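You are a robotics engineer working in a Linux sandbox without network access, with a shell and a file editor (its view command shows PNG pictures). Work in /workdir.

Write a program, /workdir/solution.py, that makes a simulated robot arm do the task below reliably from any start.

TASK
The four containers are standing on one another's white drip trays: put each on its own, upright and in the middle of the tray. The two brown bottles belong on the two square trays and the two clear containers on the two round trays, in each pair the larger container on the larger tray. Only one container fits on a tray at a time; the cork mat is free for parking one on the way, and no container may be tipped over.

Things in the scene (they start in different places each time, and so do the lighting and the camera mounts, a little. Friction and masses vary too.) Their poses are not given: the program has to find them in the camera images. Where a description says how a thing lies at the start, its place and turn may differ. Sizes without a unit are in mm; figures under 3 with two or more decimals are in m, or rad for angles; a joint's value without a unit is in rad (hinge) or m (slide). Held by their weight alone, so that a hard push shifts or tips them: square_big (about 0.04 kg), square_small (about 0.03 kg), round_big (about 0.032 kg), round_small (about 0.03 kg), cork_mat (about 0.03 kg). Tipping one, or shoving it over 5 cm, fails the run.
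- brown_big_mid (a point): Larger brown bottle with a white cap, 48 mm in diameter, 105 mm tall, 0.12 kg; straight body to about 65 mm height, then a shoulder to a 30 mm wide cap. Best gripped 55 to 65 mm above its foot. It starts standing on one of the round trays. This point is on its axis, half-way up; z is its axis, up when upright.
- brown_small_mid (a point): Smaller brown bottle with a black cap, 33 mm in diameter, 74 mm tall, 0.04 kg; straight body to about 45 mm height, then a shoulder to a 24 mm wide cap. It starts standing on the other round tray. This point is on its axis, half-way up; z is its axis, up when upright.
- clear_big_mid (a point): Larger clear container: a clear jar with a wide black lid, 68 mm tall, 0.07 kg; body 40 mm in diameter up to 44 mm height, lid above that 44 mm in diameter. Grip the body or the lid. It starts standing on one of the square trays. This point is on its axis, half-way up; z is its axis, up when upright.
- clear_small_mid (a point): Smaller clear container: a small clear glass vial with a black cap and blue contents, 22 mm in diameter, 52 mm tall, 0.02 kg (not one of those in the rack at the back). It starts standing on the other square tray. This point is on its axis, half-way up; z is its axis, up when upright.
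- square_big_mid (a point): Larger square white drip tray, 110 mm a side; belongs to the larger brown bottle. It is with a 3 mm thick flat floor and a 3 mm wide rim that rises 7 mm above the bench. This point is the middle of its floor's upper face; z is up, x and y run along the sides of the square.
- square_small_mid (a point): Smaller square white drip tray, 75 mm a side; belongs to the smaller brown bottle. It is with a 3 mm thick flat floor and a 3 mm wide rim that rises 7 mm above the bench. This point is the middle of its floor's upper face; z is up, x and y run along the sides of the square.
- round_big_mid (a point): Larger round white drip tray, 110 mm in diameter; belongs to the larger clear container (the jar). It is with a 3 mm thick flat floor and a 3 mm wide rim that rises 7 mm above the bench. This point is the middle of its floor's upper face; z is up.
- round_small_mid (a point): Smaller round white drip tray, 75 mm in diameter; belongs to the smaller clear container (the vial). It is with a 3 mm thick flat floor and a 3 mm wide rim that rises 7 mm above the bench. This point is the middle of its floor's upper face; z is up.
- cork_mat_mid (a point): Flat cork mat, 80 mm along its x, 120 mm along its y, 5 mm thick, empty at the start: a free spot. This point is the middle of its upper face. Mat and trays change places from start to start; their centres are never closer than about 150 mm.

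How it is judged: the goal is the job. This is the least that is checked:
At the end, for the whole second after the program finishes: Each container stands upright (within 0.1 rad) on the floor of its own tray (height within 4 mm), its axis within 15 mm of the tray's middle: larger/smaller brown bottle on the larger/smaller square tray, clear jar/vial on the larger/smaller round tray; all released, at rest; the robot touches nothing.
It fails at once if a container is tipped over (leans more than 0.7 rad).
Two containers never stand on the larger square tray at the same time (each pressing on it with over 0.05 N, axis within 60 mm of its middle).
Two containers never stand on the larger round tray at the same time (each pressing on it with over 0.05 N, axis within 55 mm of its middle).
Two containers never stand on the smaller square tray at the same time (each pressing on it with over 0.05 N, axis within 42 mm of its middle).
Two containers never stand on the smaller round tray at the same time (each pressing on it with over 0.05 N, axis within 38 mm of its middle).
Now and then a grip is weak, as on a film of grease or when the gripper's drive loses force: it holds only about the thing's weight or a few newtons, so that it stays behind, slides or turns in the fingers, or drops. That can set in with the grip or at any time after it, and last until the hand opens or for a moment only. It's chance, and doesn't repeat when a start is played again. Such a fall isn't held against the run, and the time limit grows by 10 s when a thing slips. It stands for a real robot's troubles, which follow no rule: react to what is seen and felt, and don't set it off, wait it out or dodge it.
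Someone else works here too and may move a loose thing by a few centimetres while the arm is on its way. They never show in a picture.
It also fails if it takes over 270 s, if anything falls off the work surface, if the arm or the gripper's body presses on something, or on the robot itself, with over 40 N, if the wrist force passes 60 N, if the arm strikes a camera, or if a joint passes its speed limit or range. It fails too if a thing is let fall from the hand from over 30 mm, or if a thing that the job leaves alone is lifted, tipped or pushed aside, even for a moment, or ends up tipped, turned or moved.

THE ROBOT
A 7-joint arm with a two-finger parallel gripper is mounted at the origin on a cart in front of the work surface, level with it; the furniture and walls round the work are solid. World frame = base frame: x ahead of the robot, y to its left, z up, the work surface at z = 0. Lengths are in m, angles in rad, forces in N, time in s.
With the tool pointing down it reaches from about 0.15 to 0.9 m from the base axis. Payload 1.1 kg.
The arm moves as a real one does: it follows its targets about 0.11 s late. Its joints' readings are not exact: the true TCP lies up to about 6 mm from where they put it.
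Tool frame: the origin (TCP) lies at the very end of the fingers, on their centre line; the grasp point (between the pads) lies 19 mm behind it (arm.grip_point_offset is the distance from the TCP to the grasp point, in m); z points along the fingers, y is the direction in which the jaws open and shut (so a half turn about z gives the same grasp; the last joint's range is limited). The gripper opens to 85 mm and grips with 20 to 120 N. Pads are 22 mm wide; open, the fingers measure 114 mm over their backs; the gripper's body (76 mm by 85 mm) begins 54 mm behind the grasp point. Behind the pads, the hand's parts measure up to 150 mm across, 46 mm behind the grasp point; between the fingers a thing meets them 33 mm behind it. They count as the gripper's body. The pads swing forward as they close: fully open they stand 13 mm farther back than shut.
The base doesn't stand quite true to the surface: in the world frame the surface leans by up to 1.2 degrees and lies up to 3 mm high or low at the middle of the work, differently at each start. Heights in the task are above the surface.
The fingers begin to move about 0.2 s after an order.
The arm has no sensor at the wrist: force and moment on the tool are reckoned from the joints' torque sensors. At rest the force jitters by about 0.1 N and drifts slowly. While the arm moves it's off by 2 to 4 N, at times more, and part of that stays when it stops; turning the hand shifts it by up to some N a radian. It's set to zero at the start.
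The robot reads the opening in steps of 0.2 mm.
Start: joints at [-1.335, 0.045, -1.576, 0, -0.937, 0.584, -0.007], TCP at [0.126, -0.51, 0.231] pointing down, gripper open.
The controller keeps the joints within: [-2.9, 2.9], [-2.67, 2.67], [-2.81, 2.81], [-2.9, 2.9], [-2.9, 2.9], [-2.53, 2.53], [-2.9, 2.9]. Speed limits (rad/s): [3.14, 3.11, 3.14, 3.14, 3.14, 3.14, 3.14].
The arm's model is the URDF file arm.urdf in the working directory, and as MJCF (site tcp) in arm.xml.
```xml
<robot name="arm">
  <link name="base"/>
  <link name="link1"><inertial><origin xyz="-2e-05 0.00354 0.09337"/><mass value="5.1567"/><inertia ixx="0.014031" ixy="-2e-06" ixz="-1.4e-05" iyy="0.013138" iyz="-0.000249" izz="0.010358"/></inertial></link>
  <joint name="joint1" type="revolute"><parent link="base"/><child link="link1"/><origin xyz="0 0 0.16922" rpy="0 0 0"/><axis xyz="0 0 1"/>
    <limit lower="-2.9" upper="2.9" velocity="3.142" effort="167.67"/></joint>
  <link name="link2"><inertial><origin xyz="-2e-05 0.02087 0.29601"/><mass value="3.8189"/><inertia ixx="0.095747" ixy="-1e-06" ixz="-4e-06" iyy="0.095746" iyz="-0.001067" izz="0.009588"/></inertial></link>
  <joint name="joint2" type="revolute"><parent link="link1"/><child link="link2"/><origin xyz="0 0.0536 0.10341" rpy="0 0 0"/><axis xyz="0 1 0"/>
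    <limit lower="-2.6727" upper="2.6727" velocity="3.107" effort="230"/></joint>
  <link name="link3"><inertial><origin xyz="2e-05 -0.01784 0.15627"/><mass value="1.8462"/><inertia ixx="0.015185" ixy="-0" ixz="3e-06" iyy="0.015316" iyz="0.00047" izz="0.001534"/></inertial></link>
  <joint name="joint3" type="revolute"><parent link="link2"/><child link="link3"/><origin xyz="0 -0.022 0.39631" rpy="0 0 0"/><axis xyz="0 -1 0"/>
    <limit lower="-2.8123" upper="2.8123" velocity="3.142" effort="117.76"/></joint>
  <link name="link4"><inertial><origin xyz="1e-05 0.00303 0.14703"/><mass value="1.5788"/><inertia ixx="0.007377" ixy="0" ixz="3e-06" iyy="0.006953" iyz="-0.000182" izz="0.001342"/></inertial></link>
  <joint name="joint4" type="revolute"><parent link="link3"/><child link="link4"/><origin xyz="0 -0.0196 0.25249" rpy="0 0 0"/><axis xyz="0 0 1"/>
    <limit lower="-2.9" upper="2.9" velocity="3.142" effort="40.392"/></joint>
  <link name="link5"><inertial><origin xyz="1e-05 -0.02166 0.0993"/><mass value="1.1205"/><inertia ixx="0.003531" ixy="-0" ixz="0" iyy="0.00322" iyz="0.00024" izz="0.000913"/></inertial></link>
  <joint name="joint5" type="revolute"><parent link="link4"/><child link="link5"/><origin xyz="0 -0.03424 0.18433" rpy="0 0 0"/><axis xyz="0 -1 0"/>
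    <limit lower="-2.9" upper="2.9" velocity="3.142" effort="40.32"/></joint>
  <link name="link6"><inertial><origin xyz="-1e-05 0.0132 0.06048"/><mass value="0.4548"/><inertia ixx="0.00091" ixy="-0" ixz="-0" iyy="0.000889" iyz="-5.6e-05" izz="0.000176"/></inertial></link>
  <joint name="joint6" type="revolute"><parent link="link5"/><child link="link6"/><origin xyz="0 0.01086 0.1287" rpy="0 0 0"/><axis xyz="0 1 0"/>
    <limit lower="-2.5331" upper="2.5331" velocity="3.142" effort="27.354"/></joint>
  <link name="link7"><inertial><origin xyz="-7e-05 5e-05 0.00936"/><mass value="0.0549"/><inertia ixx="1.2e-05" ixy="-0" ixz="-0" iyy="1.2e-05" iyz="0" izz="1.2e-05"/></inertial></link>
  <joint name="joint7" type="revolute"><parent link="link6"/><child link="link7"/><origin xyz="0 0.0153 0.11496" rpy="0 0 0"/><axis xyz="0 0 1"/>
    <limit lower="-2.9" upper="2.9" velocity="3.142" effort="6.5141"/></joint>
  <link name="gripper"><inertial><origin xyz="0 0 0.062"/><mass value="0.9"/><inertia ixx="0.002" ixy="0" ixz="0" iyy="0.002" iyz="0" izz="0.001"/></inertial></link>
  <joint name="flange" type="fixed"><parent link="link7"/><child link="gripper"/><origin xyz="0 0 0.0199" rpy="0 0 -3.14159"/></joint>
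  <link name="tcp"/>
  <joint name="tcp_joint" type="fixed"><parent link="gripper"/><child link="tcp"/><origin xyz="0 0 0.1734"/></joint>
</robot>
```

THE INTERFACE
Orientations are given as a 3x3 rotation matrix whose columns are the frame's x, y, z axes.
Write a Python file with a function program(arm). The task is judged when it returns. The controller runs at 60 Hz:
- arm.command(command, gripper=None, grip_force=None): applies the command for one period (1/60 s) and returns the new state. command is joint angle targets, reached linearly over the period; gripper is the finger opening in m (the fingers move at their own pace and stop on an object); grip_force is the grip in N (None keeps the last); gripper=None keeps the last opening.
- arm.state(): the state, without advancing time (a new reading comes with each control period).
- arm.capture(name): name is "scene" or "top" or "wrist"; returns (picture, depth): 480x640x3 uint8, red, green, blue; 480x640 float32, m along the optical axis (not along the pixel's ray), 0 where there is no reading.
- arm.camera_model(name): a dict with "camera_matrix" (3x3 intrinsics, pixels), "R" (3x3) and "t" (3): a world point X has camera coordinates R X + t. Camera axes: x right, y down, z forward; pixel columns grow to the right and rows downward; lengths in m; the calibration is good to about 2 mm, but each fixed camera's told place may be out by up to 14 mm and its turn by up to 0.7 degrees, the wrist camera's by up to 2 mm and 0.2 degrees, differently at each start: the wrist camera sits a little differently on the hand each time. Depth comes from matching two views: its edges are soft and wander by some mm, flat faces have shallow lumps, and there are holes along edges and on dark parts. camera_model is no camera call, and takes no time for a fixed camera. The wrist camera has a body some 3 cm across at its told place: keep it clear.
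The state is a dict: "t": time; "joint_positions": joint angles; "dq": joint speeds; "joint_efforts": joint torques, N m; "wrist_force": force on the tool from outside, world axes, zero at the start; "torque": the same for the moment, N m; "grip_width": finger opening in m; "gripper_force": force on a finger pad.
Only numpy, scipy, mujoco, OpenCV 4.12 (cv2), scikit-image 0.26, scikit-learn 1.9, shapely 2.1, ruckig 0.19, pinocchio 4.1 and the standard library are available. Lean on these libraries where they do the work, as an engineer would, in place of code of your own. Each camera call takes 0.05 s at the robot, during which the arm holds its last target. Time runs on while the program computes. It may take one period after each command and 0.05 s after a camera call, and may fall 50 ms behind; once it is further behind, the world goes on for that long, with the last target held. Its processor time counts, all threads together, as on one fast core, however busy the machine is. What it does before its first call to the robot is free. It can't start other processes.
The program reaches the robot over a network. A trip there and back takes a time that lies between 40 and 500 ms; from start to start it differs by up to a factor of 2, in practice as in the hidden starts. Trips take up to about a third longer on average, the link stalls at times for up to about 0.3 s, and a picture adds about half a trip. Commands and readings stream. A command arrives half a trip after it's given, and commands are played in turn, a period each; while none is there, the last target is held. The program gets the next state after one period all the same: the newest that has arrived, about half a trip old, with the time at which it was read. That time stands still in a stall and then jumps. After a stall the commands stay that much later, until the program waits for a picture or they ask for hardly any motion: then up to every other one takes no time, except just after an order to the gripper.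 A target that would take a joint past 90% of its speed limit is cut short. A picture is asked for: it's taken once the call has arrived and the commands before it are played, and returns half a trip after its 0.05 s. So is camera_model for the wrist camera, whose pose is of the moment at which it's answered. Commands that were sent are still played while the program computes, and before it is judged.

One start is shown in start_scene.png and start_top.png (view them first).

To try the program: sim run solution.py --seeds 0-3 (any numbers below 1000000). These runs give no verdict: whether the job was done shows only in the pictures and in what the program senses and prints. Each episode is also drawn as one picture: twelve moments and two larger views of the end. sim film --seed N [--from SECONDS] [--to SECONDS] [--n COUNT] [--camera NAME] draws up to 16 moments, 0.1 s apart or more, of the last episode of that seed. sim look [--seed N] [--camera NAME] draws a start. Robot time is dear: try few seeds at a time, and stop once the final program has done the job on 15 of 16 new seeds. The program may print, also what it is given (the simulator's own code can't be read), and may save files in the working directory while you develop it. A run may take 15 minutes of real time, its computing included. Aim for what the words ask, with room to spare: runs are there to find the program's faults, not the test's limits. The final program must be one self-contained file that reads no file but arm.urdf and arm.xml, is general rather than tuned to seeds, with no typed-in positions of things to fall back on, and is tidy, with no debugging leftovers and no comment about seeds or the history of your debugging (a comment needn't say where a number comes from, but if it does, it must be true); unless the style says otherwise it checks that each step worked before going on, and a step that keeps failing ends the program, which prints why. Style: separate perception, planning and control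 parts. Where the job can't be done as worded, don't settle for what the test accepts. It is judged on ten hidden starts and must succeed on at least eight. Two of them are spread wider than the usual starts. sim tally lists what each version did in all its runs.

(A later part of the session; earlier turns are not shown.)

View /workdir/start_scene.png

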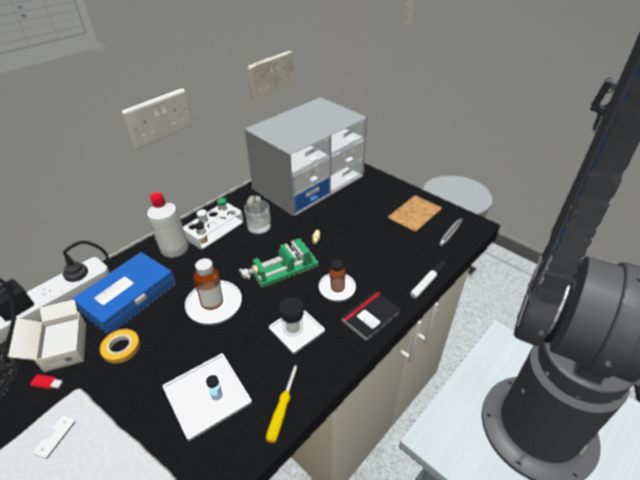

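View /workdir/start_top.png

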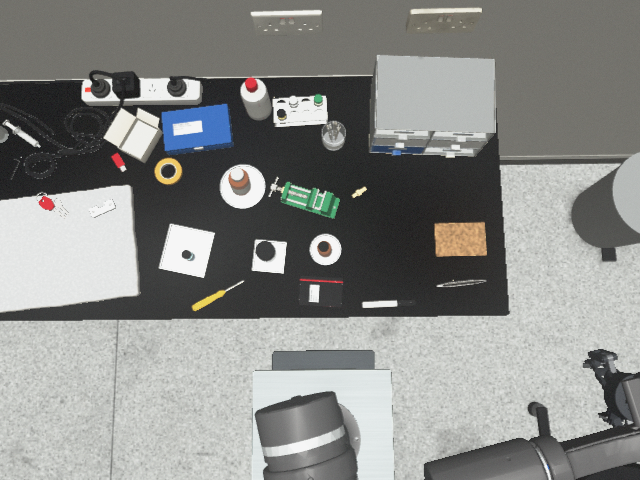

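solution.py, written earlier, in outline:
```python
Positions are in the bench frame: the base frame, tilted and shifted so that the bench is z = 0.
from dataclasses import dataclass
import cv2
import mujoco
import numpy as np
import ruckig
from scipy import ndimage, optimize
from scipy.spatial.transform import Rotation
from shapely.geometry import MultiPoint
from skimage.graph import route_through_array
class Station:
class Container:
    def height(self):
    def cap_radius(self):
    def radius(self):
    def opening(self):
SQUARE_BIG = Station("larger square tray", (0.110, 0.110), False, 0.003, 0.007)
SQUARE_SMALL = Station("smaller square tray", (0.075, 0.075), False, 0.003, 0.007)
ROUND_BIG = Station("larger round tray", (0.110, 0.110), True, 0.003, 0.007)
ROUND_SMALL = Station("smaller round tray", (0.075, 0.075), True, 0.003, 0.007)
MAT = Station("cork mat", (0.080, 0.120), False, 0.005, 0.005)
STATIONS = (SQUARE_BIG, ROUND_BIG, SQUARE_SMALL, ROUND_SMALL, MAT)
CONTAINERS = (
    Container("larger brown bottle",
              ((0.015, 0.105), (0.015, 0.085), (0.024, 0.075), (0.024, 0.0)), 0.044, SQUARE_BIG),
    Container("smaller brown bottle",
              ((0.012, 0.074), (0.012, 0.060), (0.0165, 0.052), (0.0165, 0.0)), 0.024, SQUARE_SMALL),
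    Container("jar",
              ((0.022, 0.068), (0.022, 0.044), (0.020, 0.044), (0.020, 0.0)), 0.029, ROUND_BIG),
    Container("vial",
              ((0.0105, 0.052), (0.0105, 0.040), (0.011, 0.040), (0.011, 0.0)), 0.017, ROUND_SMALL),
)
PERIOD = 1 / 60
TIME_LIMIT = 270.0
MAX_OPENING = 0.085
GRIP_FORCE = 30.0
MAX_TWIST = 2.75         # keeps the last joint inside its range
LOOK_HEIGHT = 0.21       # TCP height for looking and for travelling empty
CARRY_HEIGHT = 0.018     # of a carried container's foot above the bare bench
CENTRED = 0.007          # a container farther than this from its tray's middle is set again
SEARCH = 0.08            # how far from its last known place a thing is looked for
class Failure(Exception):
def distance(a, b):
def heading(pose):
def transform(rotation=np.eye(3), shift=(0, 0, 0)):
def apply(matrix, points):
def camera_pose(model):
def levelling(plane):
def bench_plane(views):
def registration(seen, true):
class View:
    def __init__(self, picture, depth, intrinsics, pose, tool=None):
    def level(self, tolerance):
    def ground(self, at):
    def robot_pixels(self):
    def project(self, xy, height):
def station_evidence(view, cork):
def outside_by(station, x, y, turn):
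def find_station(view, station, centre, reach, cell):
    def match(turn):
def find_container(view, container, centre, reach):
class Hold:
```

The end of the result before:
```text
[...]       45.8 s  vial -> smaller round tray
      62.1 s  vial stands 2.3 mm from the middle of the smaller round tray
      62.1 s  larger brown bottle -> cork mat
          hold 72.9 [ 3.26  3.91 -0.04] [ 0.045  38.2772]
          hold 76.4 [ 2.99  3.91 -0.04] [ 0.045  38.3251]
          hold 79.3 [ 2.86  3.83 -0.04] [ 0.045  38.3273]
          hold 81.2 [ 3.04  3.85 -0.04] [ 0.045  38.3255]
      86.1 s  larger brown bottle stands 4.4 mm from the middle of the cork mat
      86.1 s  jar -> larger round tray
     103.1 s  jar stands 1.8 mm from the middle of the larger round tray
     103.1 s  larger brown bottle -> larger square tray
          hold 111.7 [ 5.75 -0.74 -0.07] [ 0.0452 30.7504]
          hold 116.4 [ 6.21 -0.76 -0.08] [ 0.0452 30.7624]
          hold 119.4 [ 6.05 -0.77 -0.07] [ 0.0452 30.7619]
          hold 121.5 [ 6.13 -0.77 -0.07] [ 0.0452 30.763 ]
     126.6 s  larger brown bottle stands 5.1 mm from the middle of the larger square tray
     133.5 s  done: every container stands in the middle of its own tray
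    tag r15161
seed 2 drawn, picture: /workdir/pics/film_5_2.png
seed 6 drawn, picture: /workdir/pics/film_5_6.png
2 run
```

```bash
cd /workdir; cat > viz.py <<'E'
import sys,pickle,glob,numpy as np,cv2
from solution import *
def routes(tag):
    log,R=pickle.load(open(f'd/{tag}/log.pkl','rb'));T=[]
    for h,p,clear,stops in R:
        I=cv2.applyColorMap((np.clip(h/.12,0,1)**.6*255).astype('uint8'),cv2.COLORMAP_TURBO);I[h==0]=0;I=cv2.resize(I,None,fx=3,fy=3,interpolation=0)
        for i,q in enumerate(p):
            r,c=((q[:2]-Terrain.CORNER)/Terrain.CELL*3).astype(int);cv2.circle(I,(int(c),int(r)),4 if i in stops else 1,(255,255,255) if clear[i] else (255,0,255),-1)
        I=np.ascontiguousarray(I[:380,120:-100][::-1,::-1]);cv2.putText(I,'z %.0f-%.0f tw %.1f %.1f'%(p[:,2].min()*1e3,p[:,2].max()*1e3,p[0,3],p[-1,3]),(5,370),0,.6,(255,255,255));T.append(I)
    while len(T)%3:T.append(T[0]*0)
    cv2.imwrite('m.png',np.vstack([np.hstack(T[i:i+3]) for i in range(0,len(T),3)]))
def load(tag,a,b):
    for f in sorted(glob.glob(f'd/{tag}/0*.pkl')):
        if a<=float(f.split('/')[-1][:-4])<=b:
            t,im,dep,K,pose,tool=pickle.load(open(f,'rb'));yield t,View(im,np.nan_to_num(dep),K,pose,tool).level(.02)
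def shots(tag,a,b):
    T=[]
    for t,v in load(tag,a,b):
        I=np.ascontiguousarray(v.picture[...,::-1]);cv2.putText(I,'%.1f'%t,(5,25),0,.8,(0,255,0),2);T.append(I)
    while len(T)%3:T.append(T[0]*0)
    cv2.imwrite('m0.png',np.vstack([np.hstack(T[i:i+3]) for i in range(0,len(T),3)]))
def trace(tag,a,b,n=6):
    log,R=pickle.load(open(f'd/{tag}/log.pkl','rb'))
    for r in log[(log[:,0]>a)&(log[:,0]<b)][::n]:print('%.2f cmd %s act %s F %s w %.1f f %.1f'%(r[0],(r[1:4]*1e3).round(1),(r[5:8]*1e3).round(1),r[8:11].round(1),r[11]*1e3,r[12]))
if __name__=='__main__':eval(sys.argv[1])
E
python viz.py "routes('r52705'),shots('r52705',29,45),trace('r52705',32,44)"
```

View /workdir/m.png

View /workdir/m0.png

```text
32.42 cmd [427.2  88.6 125. ] act [427.5  88.6 125.2] F [-2.3 -0.  -0. ] w 85.0 f 0.0
32.48 cmd [427.2  88.6 124.4] act [427.4  88.6 125.1] F [-2.9  0.   0.4] w 85.0 f 0.0
32.62 cmd [427.2  88.6 121.2] act [427.2  88.6 124.9] F [-3.  -0.4  0.4] w 85.0 f 0.0
32.73 cmd [427.2  88.7 115.2] act [427.2  88.6 124.9] F [-2.6  0.   0.6] w 85.0 f 0.0
32.83 cmd [427.2  88.8 107.3] act [427.2  88.6 124.8] F [-2.5  0.1  0.4] w 85.0 f 0.0
32.92 cmd [427.3  88.9  99.3] act [427.4  88.7 124.4] F [-2.6  0.2  0.7] w 85.0 f 0.0
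33.01 cmd [427.3  89.   91.3] act [427.9  88.8 122.5] F [-1.1  0.6  0.7] w 85.0 f 0.0
33.12 cmd [427.3  89.1  83.3] act [427.9  88.9 115.6] F [-2.1  0.7 -0.7] w 85.0 f 0.0
33.21 cmd [427.3  89.2  75.3] act [427.5  88.8 108.6] F [-0.1  0.   0.4] w 85.0 f 0.0
33.32 cmd [427.3  89.3  67.3] act [427.1  88.8  99.4] F [-0.4  1.1  0.4] w 85.0 f 0.0
33.42 cmd [427.3  89.4  59.3] act [427.1  88.9  90.6] F [-1.3  1.1 -0. ] w 85.0 f 0.0
33.52 cmd [427.3  89.5  52.2] act [427.1  88.9  83.1] F [-3.   1.1  0. ] w 85.0 f 0.0
33.62 cmd [427.4  89.5  47.7] act [427.4  89.   75.4] F [-1.3 -0.4  1.3] w 85.0 f 0.0
33.72 cmd [427.4  89.5  46.2] act [427.4  89.2  68.1] F [-1.5  0.6  0.5] w 85.0 f 0.0
33.83 cmd [427.4  89.5  46.1] act [427.3  89.4  59.4] F [-1.5  0.2 -0.2] w 85.0 f 0.0
33.92 cmd [427.4  89.5  46.1] act [427.   89.4  52.3] F [-1.  -0.2 -1. ] w 85.0 f 0.0
34.02 cmd [427.4  89.5  46.1] act [426.8  89.4  47.6] F [-0.2  0.6 -0.1] w 85.0 f 0.0
34.12 cmd [427.4  89.5  46.1] act [427.   89.5  46. ] F [-0.6  0.4 -0.2] w 85.0 f 0.0
34.23 cmd [427.4  89.5  46.1] act [427.4  89.5  46. ] F [-1.4  0.4 -0.2] w 85.0 f 0.0
34.32 cmd [427.4  89.5  46.1] act [427.4  89.5  46.1] F [-1.   0.3 -0.4] w 81.6 f 0.0
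34.42 cmd [427.4  89.5  46.1] act [427.4  89.6  46.1] F [-1.   0.3 -0.3] w 67.0 f 0.0
34.47 cmd [427.4  89.5  46.1] act [427.4  89.6  46.1] F [-0.9  0.3 -0.4] w 61.0 f 0.0
34.62 cmd [427.4  89.5  46.1] act [427.6  89.6  46.3] F [-4.3  0.6 15.9] w 45.5 f 29.9
34.72 cmd [427.4  89.5  46.1] act [427.6  89.6  46.3] F [-4.5  0.1 16. ] w 45.5 f 30.0
34.83 cmd [427.4  89.5  46.1] act [427.6  89.6  46.3] F [-4.4  0.1 16. ] w 45.5 f 30.0
34.92 cmd [427.4  89.5  46.3] act [427.6  89.6  46.2] F [-4.5 -0.  16. ] w 45.5 f 30.0
35.02 cmd [427.4  89.5  48.5] act [427.6  89.6  46.3] F [-4.6  0.1 15.9] w 45.5 f 30.0
35.12 cmd [427.4  89.5  53.1] act [427.6  89.6  46.3] F [-4.6  0.1 15.9] w 45.5 f 30.0
35.22 cmd [427.4  89.5  58.2] act [427.6  89.6  46.3] F [-4.5 -0.  16.1] w 45.5 f 30.0
35.33 cmd [427.4  89.5  61.3] act [427.6  89.6  46.3] F [-4.4  0.1 15.9] w 45.5 f 30.0
35.42 cmd [427.4  89.5  62. ] act [427.3  89.6  46.4] F [-0.7 -0.1  1.8] w 45.5 f 30.3
35.52 cmd [427.4  89.5  62. ] act [423.4  88.9  48.1] F [-2.   0.7 -2.2] w 45.5 f 30.8
35.62 cmd [427.4  89.5  62. ] act [424.5  89.2  54.2] F [-0.7  0.9 -0.9] w 45.5 f 30.8
36.48 cmd [427.4  89.5  62. ] act [427.2  89.9  62. ] F [-2.6  0.9 -1.6] w 45.5 f 30.8
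36.57 cmd [427.4  89.5  62.7] act [427.2  89.9  62.1] F [-2.5  0.8 -1.6] w 45.5 f 30.8
36.67 cmd [427.4  89.5  66.4] act [427.2  89.9  62.1] F [-2.6  0.9 -1.5] w 45.5 f 30.8
36.77 cmd [427.4  89.5  73.5] act [427.1  89.9  62. ] F [-1.9  1.1 -1.7] w 45.5 f 30.8
36.86 cmd [427.4  89.5  84.2] act [427.1  89.9  62. ] F [-1.8  1.  -1.6] w 45.5 f 30.8
36.98 cmd [427.4  89.5  97.1] act [426.8  89.9  62.9] F [-1.5  0.8 -2. ] w 45.5 f 30.8
37.08 cmd [427.4  89.5 109.8] act [426.5  89.8  66.7] F [-0.9  1.1 -2.6] w 45.5 f 30.8
37.17 cmd [427.4  89.5 119.6] act [426.8  89.8  73.9] F [-0.3  0.4 -2.3] w 45.5 f 30.8
37.27 cmd [427.4  89.5 125.9] act [426.9  89.8  83.1] F [-1.4  1.8 -2.3] w 45.5 f 30.8
37.38 cmd [427.4  89.5 128.7] act [427.3  89.9  97.1] F [-1.7  1.4 -1.6] w 45.5 f 30.8
37.48 cmd [427.4  89.5 129.1] act [427.8  90.1 110. ] F [-0.5 -0.4 -1.3] w 45.5 f 30.8
37.56 cmd [427.5  90.  129. ] act [428.1  90.2 118.6] F [-1.5  1.1 -1.1] w 45.5 f 30.8
37.67 cmd [428.4  92.9 128.5] act [427.9  90.2 126.2] F [-1.9  1.2 -1.7] w 45.5 f 30.8
37.76 cmd [429.9  98.3 125.3] act [427.6  90.1 128.5] F [-0.1  0.7 -1.6] w 45.5 f 30.8
37.88 cmd [431.1 104.5 117.5] act [427.3  89.9 129. ] F [-0.7  0.1 -1.5] w 45.5 f 30.8
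37.96 cmd [431.9 111.6 106.5] act [427.4  89.8 129.1] F [-1.3  0.5 -1.1] w 45.5 f 30.8
38.08 cmd [432.3 119.2  94.8] act [428.2  92.3 129.7] F [-0.1 -1.3 -1.5] w 45.5 f 30.8
38.17 cmd [432.4 126.9  83.1] act [430.4  97.8 126.8] F [-1.8 -0.3 -2. ] w 45.5 f 30.8
38.27 cmd [432.5 135.3  71.9] act [434.3 104.6 121.3] F [-1.7 -0.7  0.2] w 45.5 f 30.8
38.37 cmd [432.5 147.3  65.5] act [434.7 111.9 109.6] F [-1.1  0.3 -0.7] w 45.5 f 30.8
38.48 cmd [432.5 161.3  65.2] act [433.2 119.9  94.9] F [-1.5  0.2 -1.5] w 45.5 f 30.8
38.58 cmd [432.5 175.3  65.2] act [432.7 127.5  82.5] F [-1.3 -0.1 -1.5] w 45.5 f 30.8
38.67 cmd [432.6 189.3  65.2] act [432.3 136.1  71.4] F [-1.7 -0.7 -1. ] w 45.5 f 30.8
38.77 cmd [432.7 201.6  65.1] act [430.5 147.5  64.3] F [-0.6  0.7 -2.4] w 45.5 f 30.8
38.88 cmd [432.8 210.5  64. ] act [428.7 160.8  62.2] F [-1.7 -0.3 -2. ] w 45.5 f 30.8
38.96 cmd [433.  215.8  62.9] act [430.4 173.2  63.5] F [-0.4  1.3 -1.2] w 45.5 f 30.8
39.07 cmd [433.  217.8  62.5] act [432.  188.9  64.9] F [-2.1  0.2 -1.2] w 45.5 f 30.8
39.17 cmd [433.  218.   62.5] act [432.5 202.2  64.9] F [-1.6 -0.5 -0.7] w 45.5 f 30.8
39.27 cmd [433.  218.   62.5] act [432.8 210.4  64. ] F [-1.7 -0.4 -1.9] w 45.5 f 30.8
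39.37 cmd [433.  218.   62.5] act [432.7 215.6  62.7] F [-0.1 -0.2 -0.3] w 45.5 f 30.8
40.05 cmd [433.1 218.1  62.5] act [433.  217.9  62.5] F [-2.  -0.4 -2.9] w 45.5 f 30.8
40.15 cmd [433.8 219.5  62.5] act [433.  217.9  62.5] F [-1.8 -0.6 -2.9] w 45.5 f 30.8
40.24 cmd [435.3 222.4  62.5] act [433.  217.9  62.5] F [-1.8 -0.5 -2.7] w 45.5 f 30.8
40.35 cmd [436.5 224.5  62.5] act [433.  218.   62.5] F [-1.6 -0.4 -2.9] w 45.5 f 30.8
40.44 cmd [436.7 224.9  62.5] act [433.2 218.3  62.7] F [-1.5 -0.1 -2.4] w 45.5 f 30.8
40.55 cmd [436.7 224.9  62.3] act [434.3 220.2  62.9] F [-1.9  0.5 -1.9] w 45.5 f 30.8
40.65 cmd [436.7 224.9  60.2] act [435.6 222.4  62.8] F [-2.2  0.8 -1.4] w 45.5 f 30.8
40.75 cmd [436.7 224.9  56.1] act [436.5 224.2  62.6] F [-1.5 -0.3 -1.6] w 45.5 f 30.8
40.85 cmd [436.7 224.9  52.4] act [437.  225.1  62.5] F [-2.   0.8 -1.6] w 45.5 f 30.8
40.94 cmd [436.7 224.9  51.1] act [436.9 225.2  62.3] F [-1.5  0.7 -2. ] w 45.5 f 30.8
41.05 cmd [436.7 224.9  51. ] act [438.6 225.9  61.4] F [-1.6 -0.2 -1.9] w 45.5 f 30.8
41.14 cmd [436.7 224.9  50.7] act [439.7 226.4  58.8] F [-1.8  0.4 -0.6] w 45.5 f 30.8
41.25 cmd [436.7 224.9  49.7] act [438.1 225.5  53.7] F [-1.   0.9 -1.1] w 45.5 f 30.8
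41.33 cmd [436.7 224.9  48.5] act [437.1 225.   51.6] F [-1.5  0.4 -1.5] w 45.5 f 30.8
41.43 cmd [436.7 224.9  47.7] act [437.1 225.   51.1] F [-1.4  0.3 -1.5] w 45.5 f 30.8
41.54 cmd [436.7 224.9  47.5] act [437.2 225.1  51. ] F [-0.4 -0.1 -1.6] w 45.5 f 30.8
41.64 cmd [436.7 224.9  47.5] act [437.1 225.1  50. ] F [-1.8  0.3 -1.4] w 45.5 f 30.8
41.75 cmd [436.7 224.9  47.5] act [436.8 225.   48.5] F [-2.6  0.5 -0.7] w 45.5 f 30.8
41.85 cmd [436.7 224.9  47.5] act [436.6 224.9  47.6] F [-1.8  0.2 -1.6] w 45.5 f 30.8
41.94 cmd [436.7 224.9  47.5] act [436.7 224.9  47.5] F [-2.3  0.6 -1.4] w 45.5 f 30.8
42.05 cmd [436.7 224.9  47.5] act [436.7 224.9  47.5] F [-2.3  0.6 -1.3] w 45.5 f 30.8
42.15 cmd [436.7 224.9  47.5] act [436.7 224.9  47.5] F [-2.3  0.7 -1.3] w 45.5 f 30.8
42.25 cmd [436.7 224.9  47.5] act [436.8 224.9  47.5] F [-2.4  0.4  0.6] w 50.2 f 0.0
42.35 cmd [436.7 224.9  47.5] act [436.8 224.9  47.5] F [-2.2  0.4  0.7] w 64.7 f 0.0
42.44 cmd [436.7 224.9  47.5] act [436.8 224.9  47.5] F [-1.8  0.3  0.7] w 77.3 f 0.0
42.55 cmd [436.7 224.9  47.7] act [436.8 224.9  47.5] F [-1.8  0.4  0.9] w 85.0 f 0.0
42.65 cmd [436.7 224.9  52.9] act [436.8 224.9  47.5] F [-1.6  0.3  1.2] w 85.0 f 0.0
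42.75 cmd [436.7 224.9  69.4] act [436.8 224.9  47.5] F [-1.7  0.3  0.9] w 85.0 f 0.0
42.85 cmd [436.7 224.9  97.8] act [436.8 224.9  47.5] F [-1.9  0.2  1. ] w 85.0 f 0.0
42.95 cmd [436.7 224.9 134.1] act [436.8 224.9  47.5] F [-1.6  0.1  1. ] w 85.0 f 0.0
43.04 cmd [436.7 224.9 169. ] act [433.3 223.3  49. ] F [-1.7 -0.6 -1. ] w 85.0 f 0.0
43.14 cmd [436.7 224.9 194. ] act [431.6 222.8  63.5] F [-1.5  1.  -1.6] w 85.0 f 0.0
43.25 cmd [436.7 224.9 207.1] act [432.2 223.8  94.1] F [-1.6  0.9 -1.1] w 85.0 f 0.0
43.33 cmd [436.7 224.9 210. ] act [433.3 224.7 124.2] F [-1.1  0.6 -0.5] w 85.0 f 0.0
43.45 cmd [436.7 224.4 210. ] act [435.1 226.1 165.7] F [-2.1  1.7  0.2] w 85.0 f 0.0
43.55 cmd [436.2 220.3 210. ] act [436.1 226.7 191.1] F [-0.7  1.1 -0. ] w 85.0 f 0.0
43.64 cmd [436. 218. 210.] act [436.3 226.7 203.4] F [-1.3  0.1 -0.4] w 85.0 f 0.0
43.75 cmd [436. 218. 210.] act [435.8 226.  207.2] F [-0.5  0.6  0.9] w 85.0 f 0.0
43.85 cmd [436. 218. 210.] act [435.6 224.5 207.7] F [-1.6  1.4 -1.4] w 85.0 f 0.0
```

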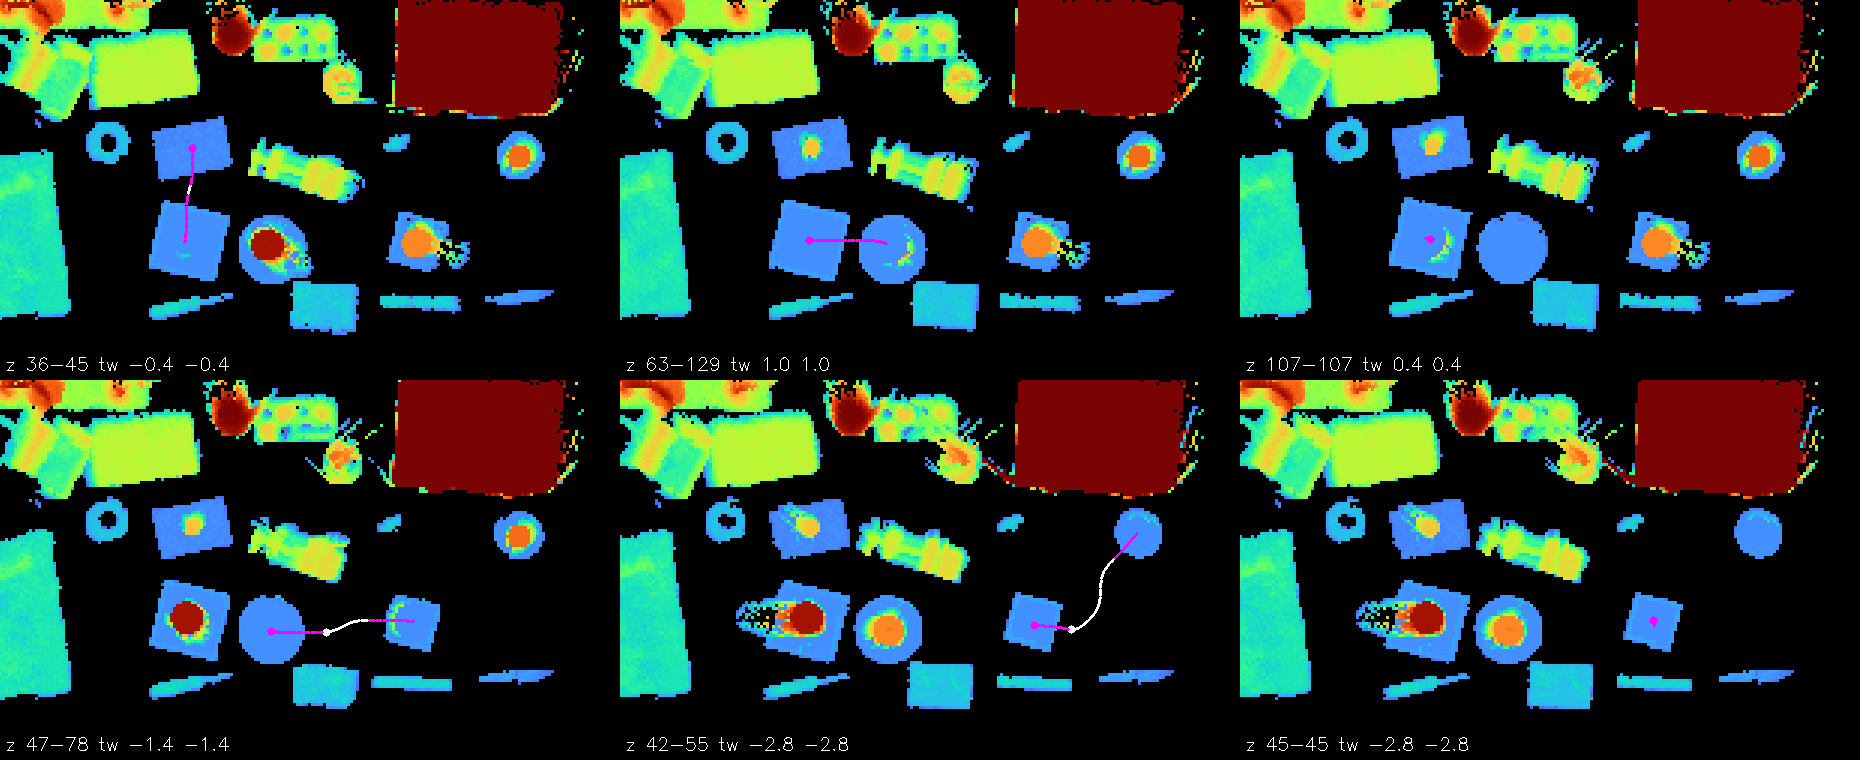

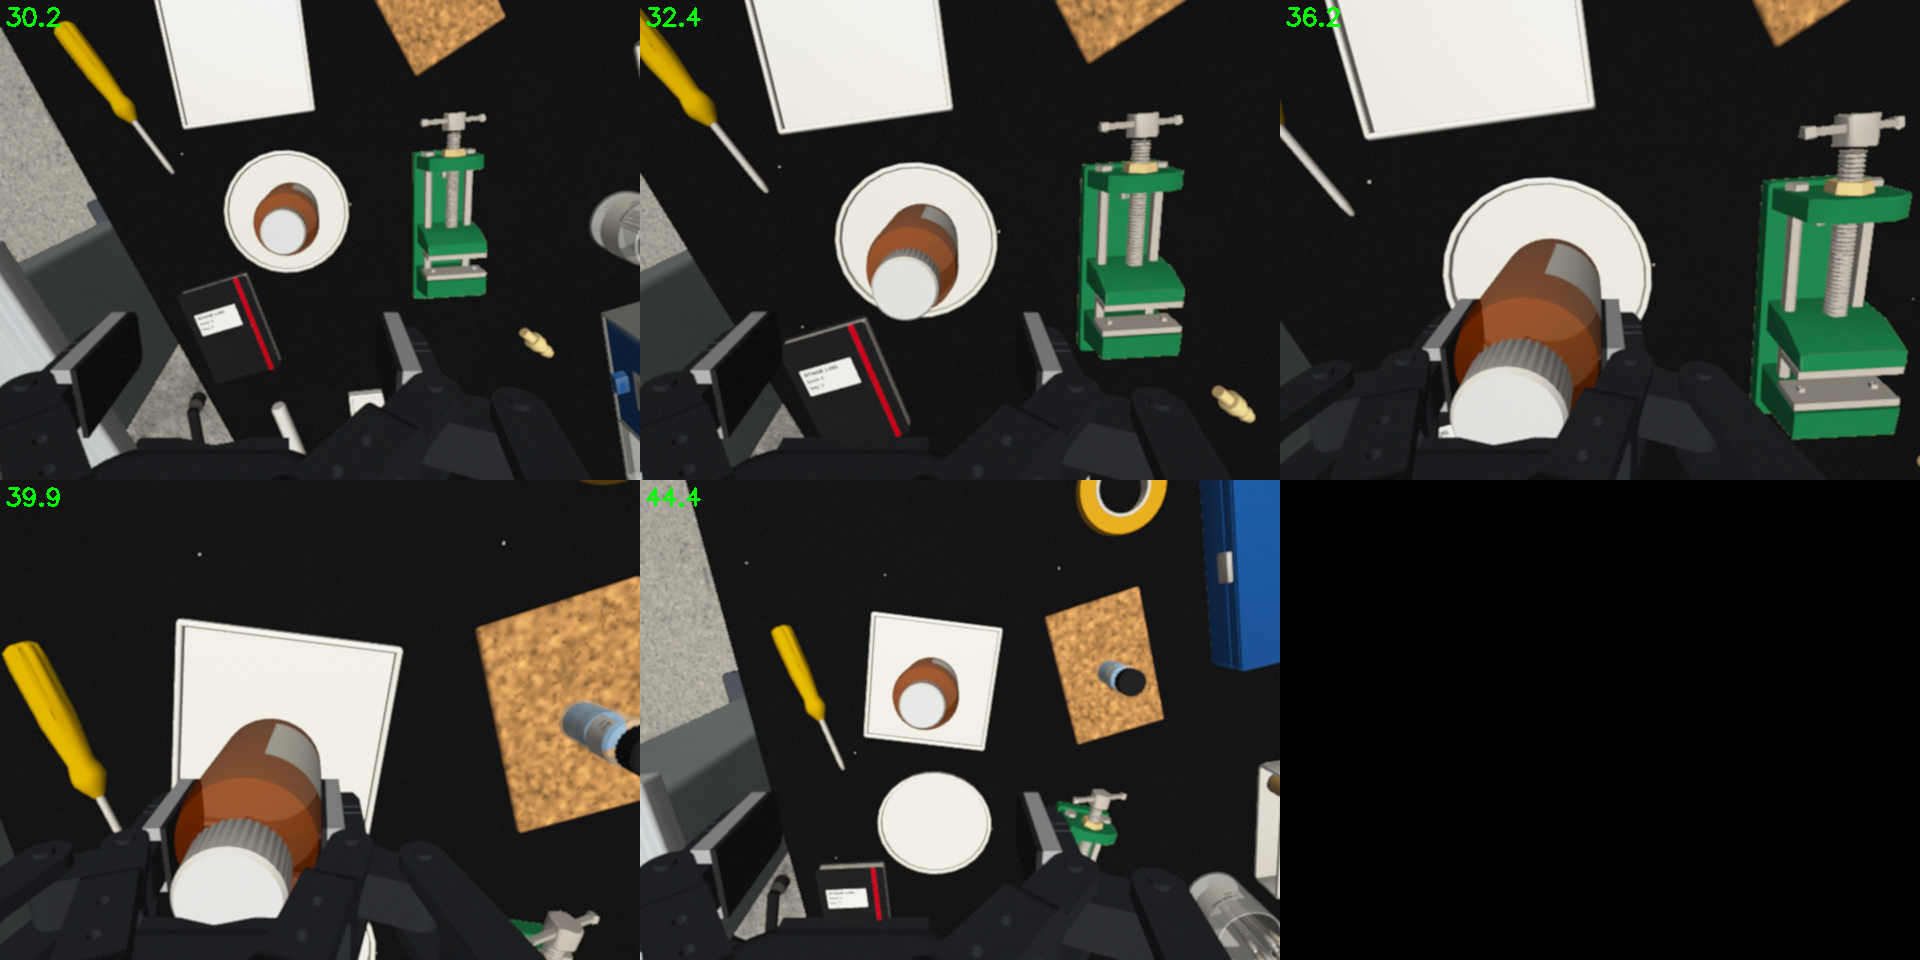

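```bash
cd /workdir; cat > t3.py <<'E'
from viz import *
np.set_printoptions(precision=4,suppress=True)
C=CONTAINERS[0];T=[]
for tag,a,b in(('r52705',32,60),('r15161',68,87),('r15161',107,127)):
  for t,v in load(tag,a,b):
    f=find_container(v,C,v.tool[:2,3],.05);loc=lambda xy:(apply(np.linalg.inv(v.tool),np.r_[xy,0])[:2]*1e3).round(1)
    st=find_station(v,SQUARE_BIG,v.tool[:2,3],(.05,.05),.001)
    print(t,(v.tool[:3,3]*1e3).round(1),'c',f and (f[0]*1e3,loc(f[0])),'s',st and (st[0]*1e3,loc(st[0])))
    if v.tool[2,3]<.1 and len(T)<9:
        h=find_held(v,C);P=apply(np.linalg.inv(v.tool),v.points.reshape(-1,3));P=P[abs(P[:,1])<.004]*1e3
        I=np.full((700,300,3),255,'uint8');u=(150+5*P[:,0]).astype(int);w=(400+5*P[:,2]).astype(int);ok=(u>=0)&(u<300)&(w>=0)&(w<700);I[w[ok],u[ok]]=0
        c,s=np.cos(h.lean),np.sin(h.lean);o=np.array([(-.015,.105),*C.outline])@np.array([[c,-s],[s,c]])+[h.ahead,-h.drop]
        cv2.polylines(I,[np.int32(o*[5e3,-5e3]+[150,400])],False,(0,0,255));cv2.line(I,(150,0),(150,700),(0,200,0));T.append(I)
cv2.imwrite('m.png',np.hstack(T[:7]))
E
python t3.py;python viz.py "trace('r15161',70,73.2)"
```

View /workdir/m.png

```text
32.4083 [427.5  88.6 125.2] c (array([427.3597,  89.5494]), array([ 0.8, -0.5])) s None
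36.1917 [427.   89.9  61.7] c None s None
39.9 [433.  217.9  62.5] c None s (array([435.9972, 218.8731]), array([1.3, 2.9]))
44.4417 [436.2 218.  210.2] c (array([437.1042, 223.8134]), array([5.8, 0.2])) s (array([435.222 , 216.0171]), array([-2.2, -0.9]))
45.9583 [436.8 223.5 209.9] c (array([437.5012, 224.6835]), array([1.5, 0.2])) s (array([434.8454, 217.4531]), array([-6.2,  0.2]))
48.675 [437.9 224.6 125.1] c (array([435.1096, 224.2687]), array([-2.1, -2. ])) s (array([431.9293, 216.6012]), array([-10. ,   0.7]))
52.5 [434.9 224.5  61.8] c None s (array([433.9019, 218.5344]), array([-5.2,  3.2]))
54.8 [435.2 215.9 106.8] c None s (array([433.1902, 217.9379]), array([ 0.1, -2.8]))
59.775 [433.  218.5 210.2] c (array([436.6203, 221.2386]), array([4.2, 1. ])) s (array([433.0151, 216.5027]), array([-1.7,  1.5]))
71.025 [ 411.3 -204.6   61.8] c None s None
73.4333 [ 424.5 -193.9   93.3] c None s None
76.8833 [432.4  68.   62. ] c None s None
79.7917 [470.6 266.2  62. ] c None s None
81.7333 [556.6 274.4  68.1] c None s None
86.1167 [555.9 275.  210.2] c (array([552.0518, 277.2962]), array([-3.3, -3.1])) s None
108.425 [551.8 278.8 124.9] c (array([551.1762, 279.651 ]), array([-1. , -0.2])) s None
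112.2083 [551.1 279.9  61.7] c None s None
116.9 [432.8  46.4  62.1] c None s None
119.9667 [ 547.6 -130.9   64.8] c None s None
122.0167 [ 561.9 -226.7   62.3] c None s (array([ 567.9429, -225.7473]), array([-5.7, -2.1]))
126.6417 [ 567.8 -225.8  210.2] c (array([ 570.8163, -221.5592]), array([-4.8,  2.2])) s (array([ 567.8253, -225.8429]), array([-0.1, -0. ]))
70.01 cmd [ 411.3 -204.4   57.8] act [ 411.8 -204.8   46.9] F [-6.1 -0.7 19.5] w 46.2 f 29.9
70.09 cmd [ 411.3 -204.4   61.2] act [ 411.8 -204.8   46.9] F [-6.1 -0.9 19.4] w 46.2 f 29.9
70.21 cmd [ 411.3 -204.4   62. ] act [ 411.8 -204.8   46.9] F [-4.9 -0.9 15.8] w 46.2 f 29.5
70.30 cmd [ 411.3 -204.4   62. ] act [ 409.9 -203.8   47.4] F [-0.9 -0.1 -1.1] w 46.2 f 30.6
70.41 cmd [ 411.3 -204.4   62. ] act [ 408.1 -202.9   51.5] F [-1.4 -0.1 -2.3] w 46.2 f 30.6
71.32 cmd [ 411.3 -204.4   62. ] act [ 411.4 -204.6   62. ] F [-2.8  0.1 -1.7] w 46.2 f 30.6
71.41 cmd [ 411.3 -204.4   62.7] act [ 411.4 -204.5   62. ] F [-3.  -0.2 -1.5] w 46.2 f 30.6
71.52 cmd [ 411.3 -204.4   66.4] act [ 411.5 -204.4   62. ] F [-2.8 -0.1 -1.5] w 46.2 f 30.6
71.62 cmd [ 411.3 -204.4   73.4] act [ 411.5 -204.4   62. ] F [-2.5 -0.4 -1.4] w 46.2 f 30.6
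71.72 cmd [ 411.3 -204.4   81.9] act [ 411.5 -204.4   62. ] F [-2.5 -0.4 -1.6] w 46.2 f 30.6
71.81 cmd [ 411.3 -204.4   89.3] act [ 411.3 -204.3   62.4] F [-1.8 -0.6 -2.1] w 46.2 f 30.6
71.91 cmd [ 411.3 -204.4   93.3] act [ 411.  -204.2   65. ] F [-1.8 -0.2 -2.9] w 46.2 f 30.6
72.02 cmd [ 411.3 -204.4   94.3] act [ 411.1 -204.3   71.5] F [-2.5 -0.  -1.5] w 46.2 f 30.6
72.12 cmd [ 411.5 -204.4   94.3] act [ 411.5 -204.5   79.7] F [-2.6  0.8 -1.1] w 46.2 f 30.6
72.21 cmd [ 413.  -203.2   94.3] act [ 412.  -204.7   87.3] F [-2.1  0.2 -1.1] w 45.7 f 14.8
72.32 cmd [ 416.9 -200.2   94.1] act [ 412.3 -204.9   93. ] F [-1.6  0.  -1.8] w 45.0 f 38.2
72.41 cmd [ 421.3 -196.7   93.6] act [ 412.  -204.7   94.5] F [-1.9  1.5 -2.3] w 45.0 f 38.2
72.52 cmd [ 424.1 -194.4   93.3] act [ 411.6 -204.4   94.5] F [-1.5  0.3 -2.1] w 45.0 f 38.2
72.60 cmd [ 424.7 -193.9   93.2] act [ 412.1 -203.9   94.7] F [-2.  -0.  -0.9] w 45.0 f 38.2
72.71 cmd [ 424.7 -193.9   93.2] act [ 415.5 -201.9   96.1] F [-2.3 -0.2 -0.4] w 45.0 f 38.3
72.82 cmd [ 424.7 -193.9   93.2] act [ 419.9 -198.1   95.6] F [-2.4 -0.7 -0.1] w 45.0 f 38.3
```

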